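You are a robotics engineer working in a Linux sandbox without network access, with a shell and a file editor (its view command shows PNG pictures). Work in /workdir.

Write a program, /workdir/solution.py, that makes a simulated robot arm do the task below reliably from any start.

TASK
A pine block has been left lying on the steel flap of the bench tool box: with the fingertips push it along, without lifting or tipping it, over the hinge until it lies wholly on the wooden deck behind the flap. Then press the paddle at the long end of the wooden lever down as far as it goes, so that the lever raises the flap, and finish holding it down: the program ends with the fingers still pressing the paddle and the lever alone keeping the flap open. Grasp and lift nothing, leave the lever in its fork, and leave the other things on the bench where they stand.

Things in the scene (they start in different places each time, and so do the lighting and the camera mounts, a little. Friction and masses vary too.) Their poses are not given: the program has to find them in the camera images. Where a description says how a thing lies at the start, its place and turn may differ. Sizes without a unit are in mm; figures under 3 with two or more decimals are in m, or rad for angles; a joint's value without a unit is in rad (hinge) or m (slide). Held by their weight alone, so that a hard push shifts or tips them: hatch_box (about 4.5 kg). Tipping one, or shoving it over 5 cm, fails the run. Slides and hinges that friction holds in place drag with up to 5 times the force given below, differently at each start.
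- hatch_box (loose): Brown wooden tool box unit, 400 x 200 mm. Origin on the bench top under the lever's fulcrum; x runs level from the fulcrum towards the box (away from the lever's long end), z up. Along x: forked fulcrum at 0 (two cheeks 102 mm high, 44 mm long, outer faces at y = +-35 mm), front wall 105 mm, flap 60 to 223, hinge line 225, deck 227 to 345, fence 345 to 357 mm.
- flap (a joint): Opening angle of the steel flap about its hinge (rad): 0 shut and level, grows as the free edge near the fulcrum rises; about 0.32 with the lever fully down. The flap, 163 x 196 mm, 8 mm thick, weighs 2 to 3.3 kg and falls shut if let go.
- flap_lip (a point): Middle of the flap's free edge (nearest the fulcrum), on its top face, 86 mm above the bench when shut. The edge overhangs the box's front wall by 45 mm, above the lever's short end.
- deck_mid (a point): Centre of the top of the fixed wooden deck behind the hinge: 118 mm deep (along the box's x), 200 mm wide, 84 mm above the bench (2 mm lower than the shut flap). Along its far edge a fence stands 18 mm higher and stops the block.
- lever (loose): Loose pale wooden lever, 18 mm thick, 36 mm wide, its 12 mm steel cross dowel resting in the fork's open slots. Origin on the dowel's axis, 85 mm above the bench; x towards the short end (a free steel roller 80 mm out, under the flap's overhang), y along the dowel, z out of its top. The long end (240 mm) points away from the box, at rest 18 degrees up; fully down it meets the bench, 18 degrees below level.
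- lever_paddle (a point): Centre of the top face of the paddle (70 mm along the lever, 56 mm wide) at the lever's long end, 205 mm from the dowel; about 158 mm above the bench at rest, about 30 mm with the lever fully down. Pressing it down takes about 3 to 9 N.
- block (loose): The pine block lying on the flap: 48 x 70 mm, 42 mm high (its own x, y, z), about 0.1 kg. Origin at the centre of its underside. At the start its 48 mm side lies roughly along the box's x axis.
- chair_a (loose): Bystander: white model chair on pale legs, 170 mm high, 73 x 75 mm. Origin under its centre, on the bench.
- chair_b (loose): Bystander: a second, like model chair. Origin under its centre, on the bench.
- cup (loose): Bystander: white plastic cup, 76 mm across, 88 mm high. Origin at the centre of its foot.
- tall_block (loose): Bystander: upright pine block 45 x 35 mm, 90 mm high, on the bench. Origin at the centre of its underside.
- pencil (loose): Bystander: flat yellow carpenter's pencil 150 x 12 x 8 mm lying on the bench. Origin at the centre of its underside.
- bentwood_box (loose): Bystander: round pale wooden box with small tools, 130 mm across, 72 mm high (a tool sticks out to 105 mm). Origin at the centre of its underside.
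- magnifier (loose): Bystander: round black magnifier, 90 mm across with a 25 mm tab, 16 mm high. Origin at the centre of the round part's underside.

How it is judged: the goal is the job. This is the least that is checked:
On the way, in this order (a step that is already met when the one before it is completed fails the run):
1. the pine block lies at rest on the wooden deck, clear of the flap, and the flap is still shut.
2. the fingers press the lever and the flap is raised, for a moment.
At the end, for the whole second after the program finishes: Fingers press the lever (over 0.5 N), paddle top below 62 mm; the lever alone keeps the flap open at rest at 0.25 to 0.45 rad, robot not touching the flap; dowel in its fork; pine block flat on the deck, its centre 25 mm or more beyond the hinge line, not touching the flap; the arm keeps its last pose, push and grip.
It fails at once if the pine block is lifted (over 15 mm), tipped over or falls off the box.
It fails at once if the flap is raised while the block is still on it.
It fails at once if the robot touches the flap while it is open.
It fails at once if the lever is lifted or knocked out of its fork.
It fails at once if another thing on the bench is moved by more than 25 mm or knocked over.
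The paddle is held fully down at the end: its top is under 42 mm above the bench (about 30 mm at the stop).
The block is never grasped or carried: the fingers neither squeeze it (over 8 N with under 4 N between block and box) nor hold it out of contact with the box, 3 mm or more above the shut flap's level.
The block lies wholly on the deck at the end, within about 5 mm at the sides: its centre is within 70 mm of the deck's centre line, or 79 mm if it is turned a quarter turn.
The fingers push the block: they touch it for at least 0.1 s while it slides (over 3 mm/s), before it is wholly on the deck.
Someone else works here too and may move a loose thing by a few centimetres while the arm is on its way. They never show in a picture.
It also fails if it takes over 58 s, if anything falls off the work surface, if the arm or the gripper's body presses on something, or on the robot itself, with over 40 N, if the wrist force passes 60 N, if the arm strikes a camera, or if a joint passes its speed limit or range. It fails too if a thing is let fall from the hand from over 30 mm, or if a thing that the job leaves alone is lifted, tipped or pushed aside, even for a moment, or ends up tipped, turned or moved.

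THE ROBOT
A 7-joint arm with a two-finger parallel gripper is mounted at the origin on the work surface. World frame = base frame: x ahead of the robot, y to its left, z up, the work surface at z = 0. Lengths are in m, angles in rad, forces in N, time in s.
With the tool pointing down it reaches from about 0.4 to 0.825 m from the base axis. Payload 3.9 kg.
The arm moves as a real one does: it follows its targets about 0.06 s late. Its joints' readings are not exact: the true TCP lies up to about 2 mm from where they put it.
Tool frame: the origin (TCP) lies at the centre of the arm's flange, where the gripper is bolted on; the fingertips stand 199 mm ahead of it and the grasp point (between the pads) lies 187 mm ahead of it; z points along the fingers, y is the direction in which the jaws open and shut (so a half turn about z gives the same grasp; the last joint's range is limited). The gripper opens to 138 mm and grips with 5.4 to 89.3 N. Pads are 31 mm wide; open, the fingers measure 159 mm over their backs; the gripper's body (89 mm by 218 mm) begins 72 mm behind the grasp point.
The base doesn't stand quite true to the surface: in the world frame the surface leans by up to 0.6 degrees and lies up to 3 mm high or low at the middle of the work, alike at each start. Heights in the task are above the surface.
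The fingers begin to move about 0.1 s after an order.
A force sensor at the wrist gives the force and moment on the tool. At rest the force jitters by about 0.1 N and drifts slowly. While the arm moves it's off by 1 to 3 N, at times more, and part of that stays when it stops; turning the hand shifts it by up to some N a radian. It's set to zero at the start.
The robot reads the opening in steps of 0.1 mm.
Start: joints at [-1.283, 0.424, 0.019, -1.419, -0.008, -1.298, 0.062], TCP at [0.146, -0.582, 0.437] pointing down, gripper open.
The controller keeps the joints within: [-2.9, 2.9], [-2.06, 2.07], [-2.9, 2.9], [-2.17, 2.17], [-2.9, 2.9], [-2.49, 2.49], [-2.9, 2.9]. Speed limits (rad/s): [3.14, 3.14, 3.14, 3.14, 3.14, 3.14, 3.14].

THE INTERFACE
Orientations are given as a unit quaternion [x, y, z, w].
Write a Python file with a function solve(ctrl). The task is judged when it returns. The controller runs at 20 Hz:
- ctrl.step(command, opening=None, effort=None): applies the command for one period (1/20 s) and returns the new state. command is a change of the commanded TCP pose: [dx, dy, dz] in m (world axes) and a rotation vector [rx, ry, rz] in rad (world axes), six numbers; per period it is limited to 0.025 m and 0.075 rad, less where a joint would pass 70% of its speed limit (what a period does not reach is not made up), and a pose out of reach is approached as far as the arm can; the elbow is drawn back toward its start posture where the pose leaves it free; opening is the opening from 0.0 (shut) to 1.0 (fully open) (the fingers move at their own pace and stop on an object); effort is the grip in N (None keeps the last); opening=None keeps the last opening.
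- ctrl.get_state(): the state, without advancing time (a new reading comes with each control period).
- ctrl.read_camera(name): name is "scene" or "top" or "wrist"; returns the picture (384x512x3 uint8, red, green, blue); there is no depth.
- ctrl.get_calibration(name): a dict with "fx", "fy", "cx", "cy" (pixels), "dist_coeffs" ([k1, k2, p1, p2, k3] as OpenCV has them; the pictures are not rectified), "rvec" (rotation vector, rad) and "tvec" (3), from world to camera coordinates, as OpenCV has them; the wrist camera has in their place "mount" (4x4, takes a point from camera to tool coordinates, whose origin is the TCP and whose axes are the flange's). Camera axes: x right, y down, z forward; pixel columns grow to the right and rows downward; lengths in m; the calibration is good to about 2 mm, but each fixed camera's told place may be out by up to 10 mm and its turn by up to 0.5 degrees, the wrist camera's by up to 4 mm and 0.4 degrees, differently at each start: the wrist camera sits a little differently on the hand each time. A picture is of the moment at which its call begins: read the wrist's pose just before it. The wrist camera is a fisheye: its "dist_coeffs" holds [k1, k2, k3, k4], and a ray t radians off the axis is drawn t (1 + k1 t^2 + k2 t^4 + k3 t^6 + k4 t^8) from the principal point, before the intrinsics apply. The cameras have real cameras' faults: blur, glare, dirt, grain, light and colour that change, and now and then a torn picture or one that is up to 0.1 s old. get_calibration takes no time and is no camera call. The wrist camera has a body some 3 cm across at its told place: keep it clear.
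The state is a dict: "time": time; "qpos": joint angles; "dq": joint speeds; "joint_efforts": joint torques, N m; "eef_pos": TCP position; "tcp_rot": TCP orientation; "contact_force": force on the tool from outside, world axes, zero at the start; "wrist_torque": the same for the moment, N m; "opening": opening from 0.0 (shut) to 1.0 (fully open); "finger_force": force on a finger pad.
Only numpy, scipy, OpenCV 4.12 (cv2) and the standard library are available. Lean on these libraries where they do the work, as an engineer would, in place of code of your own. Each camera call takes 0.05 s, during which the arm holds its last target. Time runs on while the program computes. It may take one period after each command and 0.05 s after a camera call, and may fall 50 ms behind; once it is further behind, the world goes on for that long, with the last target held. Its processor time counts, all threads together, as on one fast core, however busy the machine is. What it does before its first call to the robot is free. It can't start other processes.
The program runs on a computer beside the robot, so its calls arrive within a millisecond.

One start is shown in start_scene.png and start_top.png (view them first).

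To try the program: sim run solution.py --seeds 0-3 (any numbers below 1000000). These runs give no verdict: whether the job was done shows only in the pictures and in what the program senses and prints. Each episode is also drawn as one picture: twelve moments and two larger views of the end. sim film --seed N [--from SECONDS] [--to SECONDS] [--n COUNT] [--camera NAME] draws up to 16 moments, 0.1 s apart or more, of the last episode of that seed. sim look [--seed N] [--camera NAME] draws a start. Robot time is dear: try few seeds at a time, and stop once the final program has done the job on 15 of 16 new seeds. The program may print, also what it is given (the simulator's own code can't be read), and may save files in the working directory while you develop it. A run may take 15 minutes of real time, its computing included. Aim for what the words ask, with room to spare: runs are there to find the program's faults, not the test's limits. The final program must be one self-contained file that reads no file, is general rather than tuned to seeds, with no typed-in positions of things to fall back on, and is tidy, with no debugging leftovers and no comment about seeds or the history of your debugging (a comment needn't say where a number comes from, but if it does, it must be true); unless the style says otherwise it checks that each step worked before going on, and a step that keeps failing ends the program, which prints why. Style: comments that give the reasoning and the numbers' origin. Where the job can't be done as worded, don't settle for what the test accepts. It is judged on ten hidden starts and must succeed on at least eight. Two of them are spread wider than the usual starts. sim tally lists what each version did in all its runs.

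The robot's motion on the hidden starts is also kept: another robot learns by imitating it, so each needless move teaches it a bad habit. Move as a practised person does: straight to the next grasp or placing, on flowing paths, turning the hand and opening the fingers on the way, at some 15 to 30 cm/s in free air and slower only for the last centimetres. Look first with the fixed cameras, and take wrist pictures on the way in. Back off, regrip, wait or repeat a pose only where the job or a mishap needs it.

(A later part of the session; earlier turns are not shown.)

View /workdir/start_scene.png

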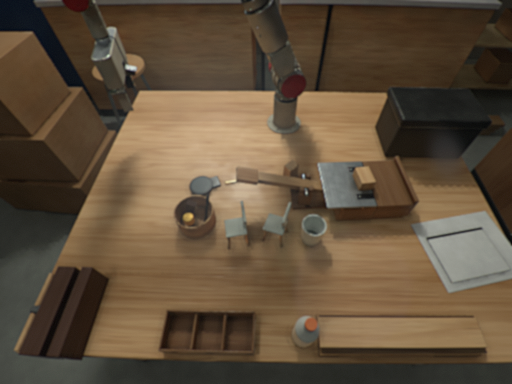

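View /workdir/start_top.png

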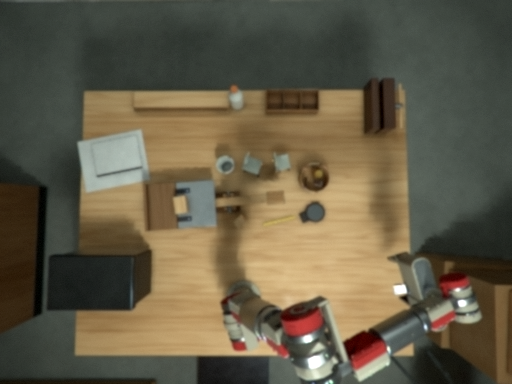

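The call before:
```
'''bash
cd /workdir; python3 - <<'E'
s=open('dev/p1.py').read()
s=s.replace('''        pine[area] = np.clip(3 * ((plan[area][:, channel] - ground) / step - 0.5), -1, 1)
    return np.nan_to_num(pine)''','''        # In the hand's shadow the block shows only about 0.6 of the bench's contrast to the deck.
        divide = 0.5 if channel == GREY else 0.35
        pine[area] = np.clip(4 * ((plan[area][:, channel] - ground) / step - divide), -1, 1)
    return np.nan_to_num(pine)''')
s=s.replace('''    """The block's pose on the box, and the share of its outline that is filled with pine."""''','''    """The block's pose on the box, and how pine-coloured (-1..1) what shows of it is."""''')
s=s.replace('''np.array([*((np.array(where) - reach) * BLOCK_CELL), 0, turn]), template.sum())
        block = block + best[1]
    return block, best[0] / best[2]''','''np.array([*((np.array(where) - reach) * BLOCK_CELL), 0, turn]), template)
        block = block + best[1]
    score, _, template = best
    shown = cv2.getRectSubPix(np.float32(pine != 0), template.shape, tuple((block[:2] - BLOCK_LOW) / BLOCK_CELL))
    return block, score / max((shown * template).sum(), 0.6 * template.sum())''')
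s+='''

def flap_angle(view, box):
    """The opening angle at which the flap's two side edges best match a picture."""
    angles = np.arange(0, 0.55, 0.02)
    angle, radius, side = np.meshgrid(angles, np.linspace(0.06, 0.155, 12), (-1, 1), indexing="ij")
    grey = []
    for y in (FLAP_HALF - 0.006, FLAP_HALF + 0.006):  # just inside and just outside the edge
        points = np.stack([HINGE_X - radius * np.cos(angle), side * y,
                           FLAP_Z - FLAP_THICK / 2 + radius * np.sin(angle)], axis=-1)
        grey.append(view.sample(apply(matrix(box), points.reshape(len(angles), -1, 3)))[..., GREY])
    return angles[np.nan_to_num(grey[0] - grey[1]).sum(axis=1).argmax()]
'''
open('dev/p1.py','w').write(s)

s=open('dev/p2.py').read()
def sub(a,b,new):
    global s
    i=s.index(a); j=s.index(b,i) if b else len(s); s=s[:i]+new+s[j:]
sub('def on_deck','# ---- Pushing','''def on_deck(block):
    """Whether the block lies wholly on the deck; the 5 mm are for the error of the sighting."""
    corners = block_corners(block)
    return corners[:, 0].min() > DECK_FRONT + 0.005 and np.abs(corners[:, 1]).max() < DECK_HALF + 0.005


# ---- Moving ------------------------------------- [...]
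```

View /workdir/m.png

```text
seed 8: ran (13.97 s, 0.17 s of it while the program computed)
  peaks (forces smoothed over 0.04 s; joint_speed as a share of its limit): {'wrist_N': 16.81, 'joint_speed': 0.32}
  printed:
    done 0.28
seed 8 drawn, picture: /workdir/pics/film_24_8.png
1 run
[('approach', 0.28, 4.47, True), ('shove', 4.47, 6.72, np.True_), ('go_to_paddle', 6.72, 9.38, True), ('press', 9.38, 12.07, np.True_)]
2.77 wrist [481.1  22.5   0.   95.4] [120.4  12.4  85.   14. ] [ 245.8  231.3 -147.1   61.9]
3.02 wrist [480.8  22.5   0.   95.4] [118.8  11.9  85.   14. ] [ 240.7  149.3 -144.1   48.1]
3.27 wrist [480.1  21.7   0.1  95.4] [119.   12.2  85.   14. ] [ 210.8   79.5 -138.7   34.2]
3.52 wrist [479.9  18.5   4.4  95.3] [119.   10.6  85.   14. ] [ 165.6   29.1 -124.6   20.6]
3.77 wrist [479.5  18.3   4.6  95.2] [119.   11.3  85.   16. ] [ 112.2    6.1 -100.     9.4]
4.03 wrist [478.2  17.8   4.7  94.9] [119.  10.  85.  14.] [ 67.6   0.8 -62.1  -0.5]
4.28 wrist [477.9  17.3   4.3  94.7] [119.7  10.6  85.   14. ] [ 63.2  -0.6 -31.6  -0.5]
4.53 wrist [477.7  17.8   5.1  94.7] [117.4  11.   85.   14. ] [ 50.2   3.3 -17.2  -0.6]
4.78 wrist [477.4  17.5   5.1  94.7] [117.2   8.8  85.   14. ] [ 36.7  -0.6 -14.8  -0.7]
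5.03 wrist [476.9  17.4   5.   94.5] [121.1  10.5  85.   14. ] [ 35.2  -0.4 -14.    2.1]
5.28 wrist [476.4  17.9   4.9  94.6] [140.9  15.3  85.    5. ] [ 35.3   0.4 -13.6   0.8]
5.53 wrist [475.9  17.3   5.1  94.6] [172.6  19.   85.    3. ] [ 36.9   0.2 -13.2   0.9]
5.78 wrist [475.4  18.1   4.7  94.6] [194.4  18.4  85.    1. ] [ 38.    2.4 -17.6   0.5]
6.03 wrist [475.6  17.6   5.1  94.8] [212.8  16.5  85.    1. ] [ 32.2   2.7 -17.6   1.1]
6.28 wrist [475.   17.7   5.1  94.8] [244.7  16.6  85.    3. ] [ 33.1   2.2 -17.2   2.6]
6.53 wrist [474.   20.8   5.3  94.6] [264.9  16.5  85.    3. ] [ 32.    1.  -16.9   2.4]
6.78 wrist [471.9  16.    6.   94.3] [284.1  16.3  85.    3. ] [ 32.9   2.9 -16.1   2.2]
7.03 wrist [474.9  17.1   4.9  94.8] [289.6  16.7  85.    1. ] [ 54.8   0.5 -30.2   1.2]
7.28 wrist [474.3  17.8   4.6  94.6] [288.3  15.7  85.    1. ] [ 76.4   6.1 -78.2   4.3]
7.53 wrist [474.8  17.6   4.9  94.6] [287.   16.5  85.   -1. ] [ 108.4   30.7 -114.7   12.6]
7.78 wrist [471.5   6.6   6.8  92. ] [288.3  17.4  85.   -3. ] [ 147.9   77.4 -128.8   22.8]
8.03 wrist [476.   15.8   5.   94.3] [288.9  16.1  85.    1. ] [ 167.   149.8 -134.9   41.3]
8.28 wrist [477.3  15.5   5.3  94.3] [288.8  17.4  85.    3. ] [ 162.8  244.3 -138.4   58. ]
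8.53 scene [491.7  11.6   5.3  95.1] [300.9  47.3  85.  -18. ] [ 102.1  344.1 -137.1   51.2]
8.78 wrist [480.1  16.6   5.3  94.6] None None
9.03 wrist [481.   17.1   5.2  94.8] None None
9.28 wrist [480.3  16.9   5.2  94.6] None None
2.52 [-257.7   66.3  233.9  -62.1] err [ -5.2 -11.    1.2  -2.4] v 0.22 F [ 1.7  0.5 -2.1] q [ 0.2 -1.7 -1.2 -0.9]
2.58 [-247.9   61.4  233.6  -59.3] err [ -4.8 -10.9   1.2  -2.4] v 0.22 F [ 1.4  0.1 -2.3] q [ 0.2 -1.7 -1.2 -1. ]
2.62 [-238.    56.7  233.3  -56.6] err [ -4.5 -10.8   1.2  -2.4] v 0.22 F [ 1.8 -0.3 -2.3] q [ 0.2 -1.7 -1.2 -1. ]
2.67 [-228.1   52.2  233.   -53.8] err [ -4.2 -10.8   1.2  -2.4] v 0.22 F [ 2.1  0.4 -1.8] q [ 0.2 -1.7 -1.2 -1. ]
2.73 [-218.2   48.   232.6  -51. ] err [ -4.  -10.7   1.2  -2.3] v 0.22 F [ 0.7  1.1 -1.8] q [ 0.2 -1.7 -1.2 -1. ]
2.77 [-215.9   39.8  232.1  -47.9] err [ -5.  -15.8   1.4  -3.5] v 0.22 F [ 1.5 -0.2 -1.2] q [ 0.2 -1.8 -1.2 -1.1]
2.88 [-194.6   32.5  231.4  -42.8] err [ -3.4 -10.1   1.6  -2.5] v 0.23 F [1.1 1.8 0. ] q [ 0.2 -1.8 -1.2 -1.1]
2.92 [-185.2   28.5  230.4  -39.6] err [ -2.1 -11.6   1.2  -2. ] v 0.21 F [ 2.1  1.5 -3.1] q [ 0.2 -1.8 -1.2 -1.2]
2.98 [-175.    25.8  230.   -36.8] err [ -2.1 -12.5   1.5  -2. ] v 0.21 F [ 1.2  0.4 -1.2] q [ 0.2 -1.8 -1.2 -1.2]
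3.02 [-164.2   23.2  229.2  -34. ] err [ -3.  -18.1   2.   -3.3] v 0.22 F [ 0.3 -0.3 -0.7] q [ 0.2 -1.8 -1.2 -1.2]
3.12 [-141.    18.9  227.8  -29.3] err [ -3.  -11.    2.1  -2.7] v 0.24 F [ 0.4  0.6 -0.3] q [ 0.2 -1.8 -1.2 -1.2]
3.17 [-130.    16.1  226.5  -26.1] err [ -2.4 -11.    2.   -2.3] v 0.23 F [ 1.3  1.  -2. ] q [ 0.2 -1.8 -1.2 -1.3]
3.23 [-118.5   13.6  225.2  -23.2] err [ -1.9 -10.4   2.1  -2.1] v 0.24 F [ 1.6  1.2 -1.6] q [ 0.2 -1.8 -1.2 -1.3]
3.27 [-107.    11.1  223.7  -20.2] err [ -2.1 -15.3   3.1  -3.2] v 0.24 F [ 1.5  1.5 -1.6] q [ 0.2 -1.8 -1.2 -1.3]
3.38 [-83.    7.4 221.  -15.3] err [-1.7 -7.8  3.4 -2.4] v 0.24 F [-0.8  2.4  1.1] q [ 0.2 -1.8 -1.2 -1.4]
3.42 [-72.9   3.4 218.5 -12.2] err [ 0.7 -8.6  3.5 -2.1] v 0.22 F [ 1.1  1.7 -0.8] q [ 0.2 -1.8 -1.2 -1.4]
3.48 [-62.9   2.  216.1  -9.4] err [ 0.7 -9.9  3.9 -2.1] v 0.21 F [ 1.3  1.  -2.2] q [ 0.2 -1.8 -1.1 -1.4]
3.52 [-52.1   1.3 213.9  -6.7] err [ -0.9 -17.1   7.3  -3.4] v 0.21 F [ 0.6  1.4 -0.7] q [ 0.2 -1.8 -1.1 -1.4]
3.62 [-30.3  -0.  208.7  -2.1] err [ -1.9 -13.1   9.2  -3. ] v 0.22 F [-0.6  1.3  0.9] q [ 0.2 -1.9 -1.1 -1.5]
3.67 [-19.3  -3.6 204.2   1. ] err [  0.7 -13.8  10.8  -2.5] v 0.25 F [2.5 1.  1.9] q [ 0.2 -1.9 -1.1 -1.5]
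3.73 [ -6.8  -6.1 196.6   3.9] err [  2.4 -11.7   9.8  -1.9] v 0.30 F [ 2.8  1.4 -1.6] q [ 0.2 -1.9 -1.1 -1.5]
3.77 [  8.   -7.2 185.2   6.5] err [  2.6 -14.   13.8  -2.2] v 0.27 F [ 1.5 -0.2  1.6] q [ 0.2 -1.9 -1.1 -1.5]
3.88 [ 32.6  -4.7 171.8  10.6] err [-1.2 -0.7 11.8 -0.2] v 0.28 F [-4.8  1.6  4. ] q [ 0.2 -1.9 -1.1 -1.5]
3.92 [ 40.9  -8.4 164.5  12.1] err [ 2.3  2.3 11.9  0.4] v 0.23 F [2.7 1.  0.6] q [ 0.2 -1.9 -1.  -1.5]
3.98 [ 48.3  -8.4 154.7  13.2] err [2.4 5.  9.2 0.8] v 0.25 F [ 0.6  3.6 -3.1] q [ 0.2 -1.9 -1.  -1.5]
4.03 [ 53.3  -6.7 147.2  14.1] err [ 1.   3.7 12.2  0.9] v 0.18 F [0.5 2.6 1.7] q [ 0.2 -1.9 -1.  -1.5]
4.12 [ 59.9  -5.4 134.2  14.8] err [0.1 5.3 8.4 1.1] v 0.15 F [ 0.5  2.3 -0.1] q [ 0.3 -2.  -1.  -1.5]
4.17 [ 59.4  -6.4 128.7  14.7] err [1.8 2.2 8.2 0.8] v 0.11 F [1.2 1.5 1. ] q [ 0.3 -2.  -0.9 -1.5]
4.22 [ 58.9  -5.9 120.9  14.3] err [ 2.1 -0.8  5.   0.4] v 0.16 F [ 0.8  1.  -3.1] q [ 0.3 -2.  -0.9 -1.5]
4.28 [ 57.9  -4.5 116.3  14.3] err [ 0.8 -5.8  6.1 -0. ] v 0.11 F [ 0.7  0.5 -0.3] q [ 0.3 -2.  -0.9 -1.5]
4.38 [ 59.7  -2.8 108.2  14. ] err [ 0.  -7.   2.2 -0.3] v 0.08 F [-0.7  0.2 -1.1] q [ 0.3 -2.  -0.9 -1.5]
4.42 [ 63.1  -4.2 106.1  14.1] err [ 1.9 -5.3  1.7 -0.2] v 0.08 F [ 1.4  1.  -0.3] q [ 0.3 -2.  -0.9 -1.5]
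4.47 [ 67.   -5.2 103.2  14.3] err [ 3.  -2.1 -0.5  0.1] v 0.10 F [ 2.2  2.1 -3.8] q [ 0.3 -2.  -0.9 -1.5]
4.53 [ 69.7  -4.7 102.6  14.6] err [ 3.2 -2.4  0.5  0.3] v 0.06 F [ 0.8  1.2 -0.9] q [ 0.3 -2.  -0.9 -1.5]
4.62 [ 76.3  -2.2 100.7  14.9] err [ 1.1  1.2 -1.2  0.6] v 0.07 F [ 1.   1.5 -1.7] q [ 0.3 -2.  -0.9 -1.5]
4.67 [ 78.8  -1.5 100.7  14.9] err [ 0.9  1.7 -1.2  0.6] v 0.05 F [ 1.2  2.1 -0.5] q [ 0.3 -2.  -0.9 -1.5]
4.72 [ 80.2  -0.7 100.4  14.8] err [ 0.6  1.2 -1.6  0.5] v 0.03 F [ 1.1  1.4 -1.7] q [ 0.3 -2.  -0.9 -1.5]
4.78 [81.5  0.4 99.8 14.7] err [ 0.3 -0.7 -1.7  0.3] v 0.03 F [ 1.2  1.4 -1.6] q [ 0.3 -2.  -0.9 -1.5]
4.88 [84.4  2.  99.6 14.6] err [-0.4 -0.7 -2.   0.5] v 0.03 F [ 1.3  2.  -0.9] q [ 0.3 -2.  -0.9 -1.5]
4.92 [85.2  2.5 99.5 14. ] err [ 0.2 -1.7 -2.1  0.7] v 0.02 F [ 0.8  1.7 -0.8] q [ 0.3 -2.  -0.9 -1.5]
4.97 [85.8  3.2 99.2 13.1] err [ 0.8 -2.8 -2.4  0.8] v 0.02 F [ 0.8  0.9 -0.9] q [ 0.3 -2.  -0.9 -1.5]
5.03 [86.5  3.9 98.9 11.6] err [ 2.6 -6.2 -2.7  1.6] v 0.03 F [ 0.9  0.6 -1.1] q [ 0.3 -2.  -0.9 -1.4]
5.12 [89.7  6.5 98.5  8.9] err [ 3.  -9.  -3.1  1.4] v 0.04 F [ 0.9  0.4 -0.3] q [ 0.3 -2.  -0.9 -1.4]
5.17 [93.5  8.3 98.2  6.9] err [  2.9 -10.1  -3.4   0.8] v 0.08 F [ 1.3 -2.1 -1.6] q [ 0.3 -2.  -0.9 -1.3]
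5.22 [99.8 11.2 98.3  5.2] err [ 1.2 -8.8 -3.2  0.3] v 0.14 F [ 1.1  1.4 -1.3] q [ 0.3 -2.  -0.9 -1.3]
5.28 [106.1  12.7  98.5   4.2] err [ 1.1 -9.8 -3.2  0.6] v 0.13 F [ 0.4  2.  -1.9] q [ 0.3 -2.  -0.9 -1.3]
5.38 [119.4  15.4  98.5   3.5] err [-0.9 -4.1 -3.1  0.9] v 0.14 F [ 0.5  0.6 -2.2] q [ 0.3 -2.  -0.9 -1.2]
5.42 [125.4  16.4  98.4   3.2] err [-1.3 -3.1 -3.3  1. ] v 0.12 F [ 1.5  0.3 -1.3] q [ 0.3 -2.  -0.9 -1.2]
5.47 [130.9  17.5  98.5   2.6] err [-2.  -2.7 -3.2  0.9] v 0.11 F [ 1.2  1.3 -1.3] q [ 0.3 -2.  -0.9 -1.2]
5.53 [135.7  18.2  98.3   2.2] err [-2.4 -5.5 -3.4  0.8] v 0.10 F [ 1.4  0.6 -2.1] q [ 0.3 -2.  -0.9 -1.2]
5.62 [144.4  20.7  99.4   1.4] err [-4.6 -4.4 -2.3  0.4] v 0.09 F [-0.2  0.8 -0.9] q [ 0.3 -2.  -0.9 -1.2]
5.67 [148.4  19.8 100.3   1.2] err [-3.5 -5.4 -1.3  0.3] v 0.08 F [-0.7  0.2 -2. ] q [ 0.3 -2.  -0.9 -1.1]
5.72 [152.6  17.9 101.7   0.9] err [-1.4 -6.   0.   0.1] v 0.10 F [ 1.3  1.  -1.5] q [ 0.3 -2.  -0.9 -1.1]
5.78 [156.6  16.3 102.4   0.5] err [ 0.1 -8.9  0.7 -0.1] v 0.09 F [ 1.2  0.7 -1.1] q [ 0.3 -2.  -0.9 -1.1]
5.88 [166.6  14.4 102.8   0.4] err [ 1.9 -6.2  1.  -0.1] v 0.10 F [ 1.   1.5 -1.9] q [ 0.3 -2.  -0.9 -1.1]
5.92 [171.   14.6 103.    0.2] err [ 1.8 -6.9  1.2 -0.2] v 0.09 F [ 1.3  1.  -0.7] q [ 0.3 -2.  -0.9 -1.1]
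5.97 [175.5  15.  102.8   0.1] err [ 1.5 -7.4  1.  -0.3] v 0.09 F [ 1.2  0.1 -1.3] q [ 0.3 -2.  -0.9 -1.1]
6.03 [180.6  14.3 102.6  -0. ] err [ 2.1 -9.9  1.  -0.4] v 0.10 F [ 0.8 -0.2 -0.9] q [ 0.3 -1.9 -0.9 -1.1]
6.12 [194.5  13.5 102.4   0.4] err [ 2.5 -3.5  0.8  0.1] v 0.14 F [ 1.3  1.1 -1.5] q [ 0.3 -1.9 -0.9 -1. ]
6.17 [200.6  13.9 102.5   0.4] err [ 2.  -2.4  0.9  0.1] v 0.12 F [ 1.4  1.8 -1. ] q [ 0.3 -1.9 -0.9 -1. ]
6.22 [206.3  14.6 102.3   0.5] err [ 1.3 -1.8  0.7  0.2] v 0.11 F [ 0.7  1.4 -1.2] q [ 0.3 -1.9 -0.9 -1. ]
6.28 [211.6  14.7 102.3   0.4] err [ 0.7 -4.   0.7  0.3] v 0.11 F [ 1.1  0.9 -0.5] q [ 0.3 -1.9 -0.9 -1. ]
6.38 [222.3  16.4 102.1   0.6] err [-1.3 -1.   0.5  0.4] v 0.11 F [ 0.9  1.9 -2.2] q [ 0.3 -1.9 -0.9 -1. ]
6.42 [227.   16.7 102.1   0.6] err [-1.5 -1.3  0.5  0.4] v 0.09 F [ 1.1  1.3 -1.8] q [ 0.3 -1.9 -0.9 -1. ]
6.47 [231.8  16.1 102.    0.5] err [-0.9 -1.   0.4  0.4] v 0.10 F [ 1.3  1.1 -1.3] q [ 0.3 -1.9 -0.9 -1. ]
6.53 [236.1  15.3 102.    0.4] err [-0.4 -2.5  0.5  0.3] v 0.09 F [ 1.1  0.5 -1.6] q [ 0.4 -1.9 -0.9 -1. ]
6.62 [245.   14.7 102.    0.6] err [-0.1  2.1  0.4  0.4] v 0.09 F [ 1.4  2.5 -1.4] q [ 0.4 -1.9 -0.9 -1. ]
6.67 [248.2  14.8 102.    0.6] err [-0.3  3.3  0.5  0.4] v 0.06 F [ 0.7  2.3 -0.9] q [ 0.4 -1.9 -0.9 -1. ]
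6.72 [249.9  14.5 101.9   0.5] err [-0.1  3.8  0.4  0.4] v 0.03 F [ 1.   2.2 -1.2] q [ 0.4 -1.9 -0.9 -1. ]
6.78 [249.8  13.7 101.9   0.5] err [ 0.2  6.1 -1.3  0.2] v 0.01 F [ 0.8  2.2 -1.5] q [ 0.4 -1.9 -0.9 -1. ]
6.88 [245.1  13.3 102.3   0.2] err [ 0.6  5.1 -5.  -0. ] v 0.05 F [ 1.6  1.1 -1.7] q [ 0.4 -1.9 -0.9 -1. ]
6.92 [241.9  14.9 103.7   0.2] err [-0.9  4.5 -7.8  0. ] v 0.08 F [ 1.   1.8 -3. ] q [ 0.4 -1.9 -0.9 -1. ]
6.97 [237.8  16.1 108.4   0.2] err [-2.   3.4 -8.6  0.1] v 0.13 F [ 0.8  1.1 -1.9] q [ 0.4 -1.9 -0.9 -1. ]
7.03 [234.7  16.3 114.8   0. ] err [ -2.5   4.8 -13.2   0.3] v 0.15 F [ 1.1  2.4 -4.1] q [ 0.3 -1.9 -0.9 -1. ]
7.12 [227.4  12.4 130.1  -0.7] err [  1.4   3.8 -11.6   0.4] v 0.17 F [ 1.6  1.2 -2.8] q [ 0.3 -1.9 -1.  -1. ]
7.17 [223.8  13.2 138.5  -1.1] err [  0.3   5.1 -13.3   0.8] v 0.18 F [ 0.3  3.6 -4.3] q [ 0.3 -1.8 -1.  -1. ]
7.22 [217.7  13.4 151.3  -2. ] err [ -0.1   4.9 -10.9   1.3] v 0.28 F [0.3 1.6 0. ] q [ 0.3 -1.8 -1.  -1. ]
7.28 [212.5  13.8 162.8  -3.3] err [ -1.1   9.6 -13.    2.5] v 0.25 F [ 1.5  1.6 -3.5] q [ 0.3 -1.8 -1.  -1. ]
7.38 [199.   11.3 180.1  -6.6] err [ 1.2  7.7 -6.7  2.2] v 0.22 F [ 1.5  0.5 -2.1] q [ 0.3 -1.8 -1.1 -1. ]
7.42 [192.8  11.8 185.4  -8.6] err [ 0.1 10.1 -7.7  2.5] v 0.16 F [-2.2  5.2 -3.4] q [ 0.2 -1.8 -1.1 -1. ]
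7.47 [184.4  11.9 193.7 -11. ] err [-0.4 11.2 -5.1  2.5] v 0.24 F [-0.   3.2  2.2] q [ 0.2 -1.8 -1.1 -0.9]
7.53 [174.5  12.  199.7 -13.6] err [-1.1 17.8 -6.   4. ] v 0.22 F [0.8 3.6 0.1] q [ 0.2 -1.8 -1.1 -0.9]
7.62 [146.2  10.7 208.6 -19.3] err [ 0.5  6.  -2.   2.5] v 0.30 F [ 2.6 -0.3 -1.5] q [ 0.2 -1.8 -1.1 -0.9]
7.67 [133.7  10.9 210.4 -22.5] err [-0.   4.6 -2.6  2. ] v 0.25 F [ 1.3  0.5 -1.9] q [ 0.2 -1.8 -1.2 -0.9]
7.72 [122.   11.1 213.6 -25.5] err [-0.6  4.2 -1.1  1.7] v 0.24 F [ 0.4  0.8 -0.4] q [ 0.2 -1.8 -1.2 -0.8]
7.78 [111.2  10.2 215.7 -28.3] err [-1.3 10.5 -1.1  3. ] v 0.22 F [ 2.2  1.9 -0.7] q [ 0.2 -1.8 -1.2 -0.8]
7.88 [ 90.5   9.5 218.  -33. ] err [-1.   7.3 -0.2  2.4] v 0.21 F [ 1.9  0.3 -1.3] q [ 0.2 -1.8 -1.2 -0.8]
7.92 [ 82.2   9.5 218.6 -35.4] err [-1.6 10.7 -0.2  2.8] v 0.17 F [ 1.3  1.6 -1.7] q [ 0.2 -1.8 -1.2 -0.8]
7.97 [ 73.1   8.7 219.3 -37.9] err [-1.5 13.6  0.1  3. ] v 0.18 F [ 1.5  1.3 -0.7] q [ 0.2 -1.8 -1.2 -0.7]
8.03 [ 64.6   8.9 219.9 -40.3] err [-2.1 21.3  0.3  4.5] v 0.21 F [ 0.7  5.6 -1.4] q [ 0.2 -1.8 -1.2 -0.7]
8.12 [ 31.2   6.1 221.8 -46.8] err [1.1 6.6 2.  2.2] v 0.33 F [ 4.3 -2.2 -3. ] q [ 0.2 -1.8 -1.2 -0.7]
8.18 [ 18.    8.5 223.4 -49.4] err [-1.7  5.6  3.5  2.3] v 0.27 F [ 0.1 -1.9  0.2] q [ 0.2 -1.8 -1.2 -0.7]
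8.22 [  5.7   9.  223.6 -52.3] err [-2.6  5.9  3.7  2.2] v 0.25 F [ 0.4 -1.2 -1.4] q [ 0.2 -1.8 -1.2 -0.6]
8.28 [ -4.8   9.4 223.4 -55. ] err [-3.2 14.2  3.7  3.6] v 0.22 F [ 0.9  0.3 -1. ] q [ 0.2 -1.8 -1.2 -0.6]
8.38 [-26.1   6.1 223.2 -59.7] err [-0.6 12.6  3.5  3. ] v 0.22 F [ 1.1 -2.3 -0.7] q [ 0.2 -1.8 -1.2 -0.6]
8.43 [-35.1   7.6 223.1 -62.4] err [-3.  16.8  3.5  3.1] v 0.18 F [-1.2  0.1 -0.7] q [ 0.2 -1.7 -1.2 -0.6]
8.47 [-46.6   6.  222.2 -65.3] err [-2.2 18.8  2.6  3. ] v 0.23 F [ 2.5  3.  -2.8] q [ 0.2 -1.7 -1.2 -0.5]
8.53 [-62.4   4.5 222.1 -68.4] err [-1.8 23.5  3.   4.1] v 0.32 F [ 0.2  2.3 -1.6] q [ 0.2 -1.7 -1.2 -0.5]
8.62 [-98.1   6.  221.4 -74.3] err [-3.   7.   3.3  2. ] v 0.36 F [ 0.1 -2.7  0.1] q [ 0.2 -1.7 -1.2 -0.5]
8.68 [-110.1    8.1  221.3  -76.8] err [-5.6  6.6  4.1  1.8] v 0.24 F [ 1.6  0.7 -2.2] q [ 0.3 -1.7 -1.2 -0.5]
8.72 [-122.4    4.9  218.8  -79.2] err [-2.8  5.7  2.8  1.5] v 0.26 F [ 0.8 -2.4 -2.9] q [ 0.3 -1.7 -1.2 -0.5]
8.78 [-130.3    4.6  217.7  -81.1] err [-2.3 13.2  4.2  2.4] v 0.16 F [1.4 3.7 0.2] q [ 0.3 -1.7 -1.2 -0.5]
8.88 [-146.     3.1  213.6  -84.1] err [-1.3 10.7  3.6  1.7] v 0.16 F [ 1.8  0.8 -1.4] q [ 0.3 -1.7 -1.2 -0.4]
8.93 [-153.4    3.9  212.1  -85.6] err [-2.7 10.7  5.1  1.5] v 0.15 F [ 1.1  0.1 -0.8] q [ 0.3 -1.7 -1.2 -0.4]
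8.97 [-161.2    1.3  207.5  -86.9] err [-0.5  9.5  4.2  1.2] v 0.19 F [ 2.2  0.4 -2.6] q [ 0.3 -1.7 -1.2 -0.4]
9.03 [-169.7    3.3  203.8  -88.4] err [1.1 8.9 6.8 1.1] v 0.18 F [1.6 0.1 0.7] q [ 0.3 -1.7 -1.2 -0.4]
9.12 [-182.7    6.   195.5  -90.2] err [-1.9  0.7  6.1 -0.2] v 0.16 F [ 1.5 -1.5 -2.8] q [ 0.3 -1.7 -1.1 -0.4]
9.18 [-188.8    5.5  192.8  -90.8] err [-1.9 -3.3  9.3 -0.7] v 0.14 F [-0.1 -2.1 -0.1] q [ 0.4 -1.7 -1.1 -0.4]
9.22 [-193.     1.1  186.2  -91.1] err [ 2.  -6.1  8.2 -0.9] v 0.18 F [ 0.2 -2.  -2.8] q [ 0.4 -1.7 -1.1 -0.4]
9.28 [-193.1   -1.2  180.2  -91. ] err [ 3.8 -5.2  9.  -0.8] v 0.13 F [ 2.8  0.9 -0.6] q [ 0.4 -1.7 -1.1 -0.4]
9.38 [-190.1    1.   169.9  -90.7] err [ 0.8 -2.5  2.2 -0.6] v 0.11 F [ 1.3  0.2 -2.3] q [ 0.4 -1.7 -1.1 -0.4]
9.43 [-188.8    1.8  168.3  -90.6] err [-1.6 -1.9  4.1 -0.5] v 0.04 F [-0.7  0.3  0.2] q [ 0.4 -1.7 -1.1 -0.4]
9.47 [-188.1   -0.2  164.1  -90.4] err [ 0.3 -1.   3.4 -0.4] v 0.09 F [ 1.   1.  -1.8] q [ 0.4 -1.7 -1.1 -0.4]
9.53 [-187.9   -2.7  159.9  -90.2] err [ 2.7  0.3  2.6 -0.2] v 0.10 F [ 1.4  0.5 -2.5] q [ 0.4 -1.7 -1.1 -0.4]
9.57 [-186.9   -3.3  156.6  -90. ] err [ 3.1  2.5  2.8 -0. ] v 0.07 F [ 1.7  0.3 -0.6] q [ 0.4 -1.7 -1.1 -0.4]
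9.62 [-186.7   -3.3  153.3  -89.8] err [3.  3.9 3.3 0.2] v 0.07 F [ 0.7 -1.4  5. ] q [ 0.4 -1.7 -1.1 -0.4]
9.68 [-187.8   -3.4  150.5  -89.8] err [3.1 4.2 4.9 0.2] v 0.06 F [ 0.2 -1.5  7. ] q [ 0.4 -1.7 -1.  -0.4]
9.72 [-189.4   -3.4  146.   -89.8] err [3.1 3.9 5.4 0.2] v 0.10 F [ 0.4 -1.   6.4] q [ 0.4 -1.7 -1.  -0.4]
9.78 [-191.3   -3.3  140.6  -89.9] err [3.  3.5 5.8 0.1] v 0.11 F [1.7 0.9 5.2] q [ 0.4 -1.7 -1.  -0.4]
9.82 [-193.    -3.3  134.7  -89.9] err [3.  3.1 6.4 0.1] v 0.12 F [2.4 0.2 5.5] q [ 0.4 -1.7 -1.  -0.4]
9.88 [-194.7   -3.3  128.1  -89.8] err [3.1 2.6 6.4 0.2] v 0.13 F [ 2.1 -0.7  5.6] q [ 0.4 -1.7 -1.  -0.5]
9.93 [-196.3   -3.1  121.3  -89.9] err [3.  2.  6.1 0.2] v 0.14 F [ 2.9 -0.4  4.8] q [ 0.4 -1.7 -1.  -0.5]
9.97 [-197.7   -2.9  114.6  -89.9] err [2.8 1.5 5.8 0.1] v 0.14 F [ 2.9 -1.4  4.7] q [ 0.4 -1.7 -1.  -0.5]
10.03 [-198.9   -2.2  107.7  -90. ] err [2.1 0.9 5.5 0. ] v 0.14 F [ 2.9 -1.1  4.6] q [ 0.4 -1.8 -0.9 -0.5]
10.07 [-199.9   -1.1  100.8  -90.1] err [ 1.1  0.2  5.  -0.1] v 0.14 F [ 2.1 -0.7  4.4] q [ 0.5 -1.8 -0.9 -0.5]
10.12 [-200.5   -0.4   93.9  -90.2] err [ 0.4 -0.2  4.6 -0.2] v 0.14 F [2.8 1.  4.7] q [ 0.5 -1.8 -0.9 -0.5]
10.18 [-200.7    0.2   87.2  -90.2] err [-0.2 -0.5  4.4 -0.2] v 0.14 F [2.1 0.1 4.9] q [ 0.5 -1.8 -0.9 -0.5]
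10.22 [-200.7    0.4   80.6  -90.2] err [-0.4 -0.7  4.3 -0.2] v 0.13 F [ 2.9 -0.4  4.7] q [ 0.5 -1.8 -0.9 -0.5]
10.28 [-200.5    0.6   74.   -90.2] err [-0.5 -1.   4.2 -0.2] v 0.13 F [2.9 0.6 5.1] q [ 0.5 -1.8 -0.9 -0.5]
10.32 [-200.1    0.7   67.5  -90.2] err [-0.6 -1.3  4.  -0.2] v 0.13 F [ 3.  -0.3  3.8] q [ 0.5 -1.8 -0.9 -0.5]
10.38 [-199.5    0.9   61.2  -90.2] err [-0.8 -1.4  3.2 -0.1] v 0.13 F [ 2.9 -0.3  3.4] q [ 0.5 -1.8 -0.8 -0.5]
10.43 [-198.8    1.1   55.6  -90.1] err [-0.9 -1.5  2.3 -0.1] v 0.11 F [2.3 0.1 2.9] q [ 0.5 -1.8 -0.8 -0.5]
10.47 [-198.     1.2   50.9  -90.1] err [-1.1 -1.5  1.5 -0.1] v 0.09 F [ 2.5 -0.2  2.7] q [ 0.5 -1.8 -0.8 -0.5]
10.53 [-197.3    1.2   47.2  -90.1] err [-1.1 -1.5  0.7 -0.1] v 0.08 F [ 2.2 -0.6  2.6] q [ 0.5 -1.8 -0.8 -0.5]
10.57 [-196.8    1.3   44.3  -90.1] err [-1.2 -1.4 -0.  -0.1] v 0.06 F [ 2.2 -1.   2.7] q [ 0.5 -1.8 -0.8 -0.5]
10.62 [-196.4    1.3   42.3  -90.2] err [-1.2 -1.3 -0.9 -0.2] v 0.04 F [ 2.5 -0.7  2.8] q [ 0.5 -1.8 -0.8 -0.5]
10.68 [-196.1    1.3   41.2  -90.3] err [-1.2 -1.3 -1.  -0.3] v 0.02 F [ 2.2 -0.5  3.3] q [ 0.5 -1.8 -0.8 -0.5]
10.72 [-196.     1.3   40.4  -90.3] err [-1.2 -1.4 -0.9 -0.3] v 0.02 F [ 2.2 -0.6  3.3] q [ 0.5 -1.8 -0.8 -0.5]
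10.78 [-195.8    1.3   39.6  -90.3] err [-1.2 -1.4 -0.8 -0.3] v 0.02 F [ 2.2 -0.6  3. ] q [ 0.5 -1.8 -0.8 -0.5]
10.82 [-195.6    1.2   38.8  -90.3] err [-1.1 -1.4 -0.7 -0.3] v 0.02 F [ 1.8 -1.1  3. ] q [ 0.5 -1.8 -0.8 -0.5]
10.88 [-195.3    1.2   37.9  -90.2] err [-1.  -1.5 -0.6 -0.2] v 0.02 F [ 2.  -1.4  2.6] q [ 0.5 -1.8 -0.8 -0.5]
10.93 [-195.1    1.1   37.   -90.2] err [-1.  -1.5 -0.5 -0.2] v 0.02 F [ 1.4 -2.1  2.5] q [ 0.5 -1.8 -0.8 -0.5]
10.97 [-194.8    1.    36.   -90.1] err [-0.9 -1.5 -0.5 -0.1] v 0.02 F [ 1.3 -2.3  2.6] q [ 0.5 -1.8 -0.8 -0.5]
11.03 [-194.6    1.    35.   -90.1] err [-0.9 -1.6 -0.5 -0.1] v 0.02 F [ 1.8 -2.1  2.3] q [ 0.5 -1.8 -0.8 -0.4]
11.07 [-194.3    1.    34.   -90. ] err [-0.8 -1.6 -0.5  0. ] v 0.02 F [ 1.7 -2.6  2.2] q [ 0.5 -1.8 -0.8 -0.4]
11.12 [-194.1    0.9   33.   -89.9] err [-0.8 -1.6 -0.5  0.1] v 0.02 F [ 1.8 -2.4  2.2] q [ 0.5 -1.8 -0.8 -0.4]
11.18 [-193.8    0.9   32.1  -89.9] err [-0.8 -1.7 -0.4  0.1] v 0.02 F [ 1.8 -2.2  2.2] q [ 0.5 -1.8 -0.8 -0.4]
11.22 [-193.6    0.9   31.1  -89.8] err [-0.7 -1.7 -0.4  0.2] v 0.02 F [ 1.8 -2.3  2.2] q [ 0.5 -1.8 -0.8 -0.4]
11.28 [-193.2    0.8   30.1  -89.9] err [-0.7 -1.7 -0.4  0.1] v 0.02 F [ 2.  -2.4  3.9] q [ 0.5 -1.8 -0.8 -0.4]
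11.32 [-193.2    0.7   29.9  -89.9] err [-0.6 -1.9  0.2  0.1] v 0.00 F [ 0.5 -3.   9.3] q [ 0.5 -1.8 -0.8 -0.4]
11.38 [-193.2    0.8   29.8  -89.9] err [-0.6 -1.9 -0.   0.1] v 0.00 F [ 0.3 -2.7 12.6] q [ 0.5 -1.8 -0.8 -0.4]
11.43 [-193.2    0.8   29.7  -89.9] err [-0.6 -1.8 -0.6  0.1] v 0.00 F [ 0.2 -2.4 13. ] q [ 0.5 -1.8 -0.8 -0.4]
11.47 [-193.2    0.8   29.7  -89.9] err [-0.6 -1.6 -1.1  0.1] v 0.00 F [ 0.4 -2.1 13.7] q [ 0.5 -1.8 -0.8 -0.4]
11.53 [-193.2    0.8   29.7  -89.9] err [-0.7 -1.5 -1.6  0.1] v 0.00 F [ 0.6 -1.8 14.5] q [ 0.5 -1.8 -0.8 -0.4]
11.57 [-193.2    0.8   29.7  -89.9] err [-0.7 -1.3 -2.1  0.1] v 0.00 F [ 0.5 -1.5 15. ] q [ 0.5 -1.8 -0.8 -0.4]
11.62 [-193.2    0.8   29.7  -89.9] err [-0.7 -1.1 -2.6  0.1] v 0.00 F [ 0.9 -1.5 15.6] q [ 0.5 -1.8 -0.8 -0.4]
11.68 [-193.2    0.8   29.7  -89.9] err [-0.7 -1.  -3.1  0.1] v 0.00 F [ 0.9 -1.6 16.3] q [ 0.5 -1.8 -0.8 -0.4]
11.72 [-193.2    0.8   29.6  -89.9] err [-0.7 -0.8 -3.7  0.1] v 0.00 F [ 0.9 -1.4 17. ] q [ 0.5 -1.8 -0.8 -0.4]
11.78 [-193.3    0.8   29.7  -89.9] err [-0.7 -0.7 -4.1  0.1] v 0.00 F [ 1.3 -1.4 15.2] q [ 0.5 -1.8 -0.8 -0.4]
11.82 [-193.3    0.8   29.7  -89.9] err [-0.8 -0.6 -4.6  0.1] v 0.00 F [ 1.7 -1.6 13.3] q [ 0.5 -1.8 -0.8 -0.4]
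11.88 [-193.3    0.8   29.8  -89.9] err [-0.8 -0.4 -5.   0.1] v 0.00 F [ 2.3 -1.6 11.3] q [ 0.5 -1.8 -0.8 -0.4]
11.93 [-193.3    0.8   29.8  -89.9] err [-0.8 -0.3 -5.4  0.1] v 0.00 F [ 2.7 -1.7  9.4] q [ 0.5 -1.8 -0.8 -0.4]
11.97 [-193.3    0.9   29.9  -89.9] err [-0.8 -0.3 -5.5  0.1] v 0.00 F [ 3.  -1.8  8.2] q [ 0.5 -1.8 -0.8 -0.4]
12.03 [-193.3    0.8   29.9  -89.9] err [-0.8 -0.3 -5.4  0.1] v 0.00 F [ 2.8 -1.9  8.2] q [ 0.5 -1.8 -0.8 -0.4]
12.07 [-193.3    0.8   29.8  -89.9] err [-0.8 -0.3 -5.4  0.1] v 0.00 F [ 2.5 -1.8  8.6] q [ 0.5 -1.8 -0.8 -0.4]
12.32 [-193.3    0.8   29.8  -89.9] err [-0.8 -0.3 -5.4  0.1] v 0.00 F [ 2.3 -1.6  9.1] q [ 0.5 -1.8 -0.8 -0.4]
12.38 [-193.3    0.8   29.8  -89.9] err [-0.8 -0.3 -5.4  0.1] v 0.00 F [ 2.1 -1.6 10. ] q [ 0.5 -1.8 -0.8 -0.4]
12.43 [-193.3    0.8   29.8  -89.9] err [-0.8 -0.3 -5.4  0.1] v 0.00 F [ 1.9 -1.7  8.8] q [ 0.5 -1.8 -0.8 -0.4]
12.47 [-193.3    0.8   29.8  -89.9] err [-0.8 -0.3 -5.4  0.1] v 0.00 F [ 1.8 -1.7  8.7] q [ 0.5 -1.8 -0.8 -0.4]
12.53 [-193.3    0.8   29.9  -89.9] err [-0.8 -0.3 -5.4  0.1] v 0.00 F [ 1.7 -1.7  8.3] q [ 0.5 -1.8 -0.8 -0.4]
12.57 [-193.3    0.8   29.9  -89.9] err [-0.8 -0.3 -5.3  0.1] v 0.00 F [ 1.6 -1.6  8.1] q [ 0.5 -1.8 -0.8 -0.4]
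12.62 [-193.3    0.8   29.9  -89.9] err [-0.8 -0.3 -5.3  0.1] v 0.00 F [ 1.5 -1.6  8. ] q [ 0.5 -1.8 -0.8 -0.4]
12.68 [-193.3    0.8   29.9  -89.9] err [-0.8 -0.3 -5.3  0.1] v 0.00 F [ 1.3 -1.6  7.9] q [ 0.5 -1.8 -0.8 -0.4]
```

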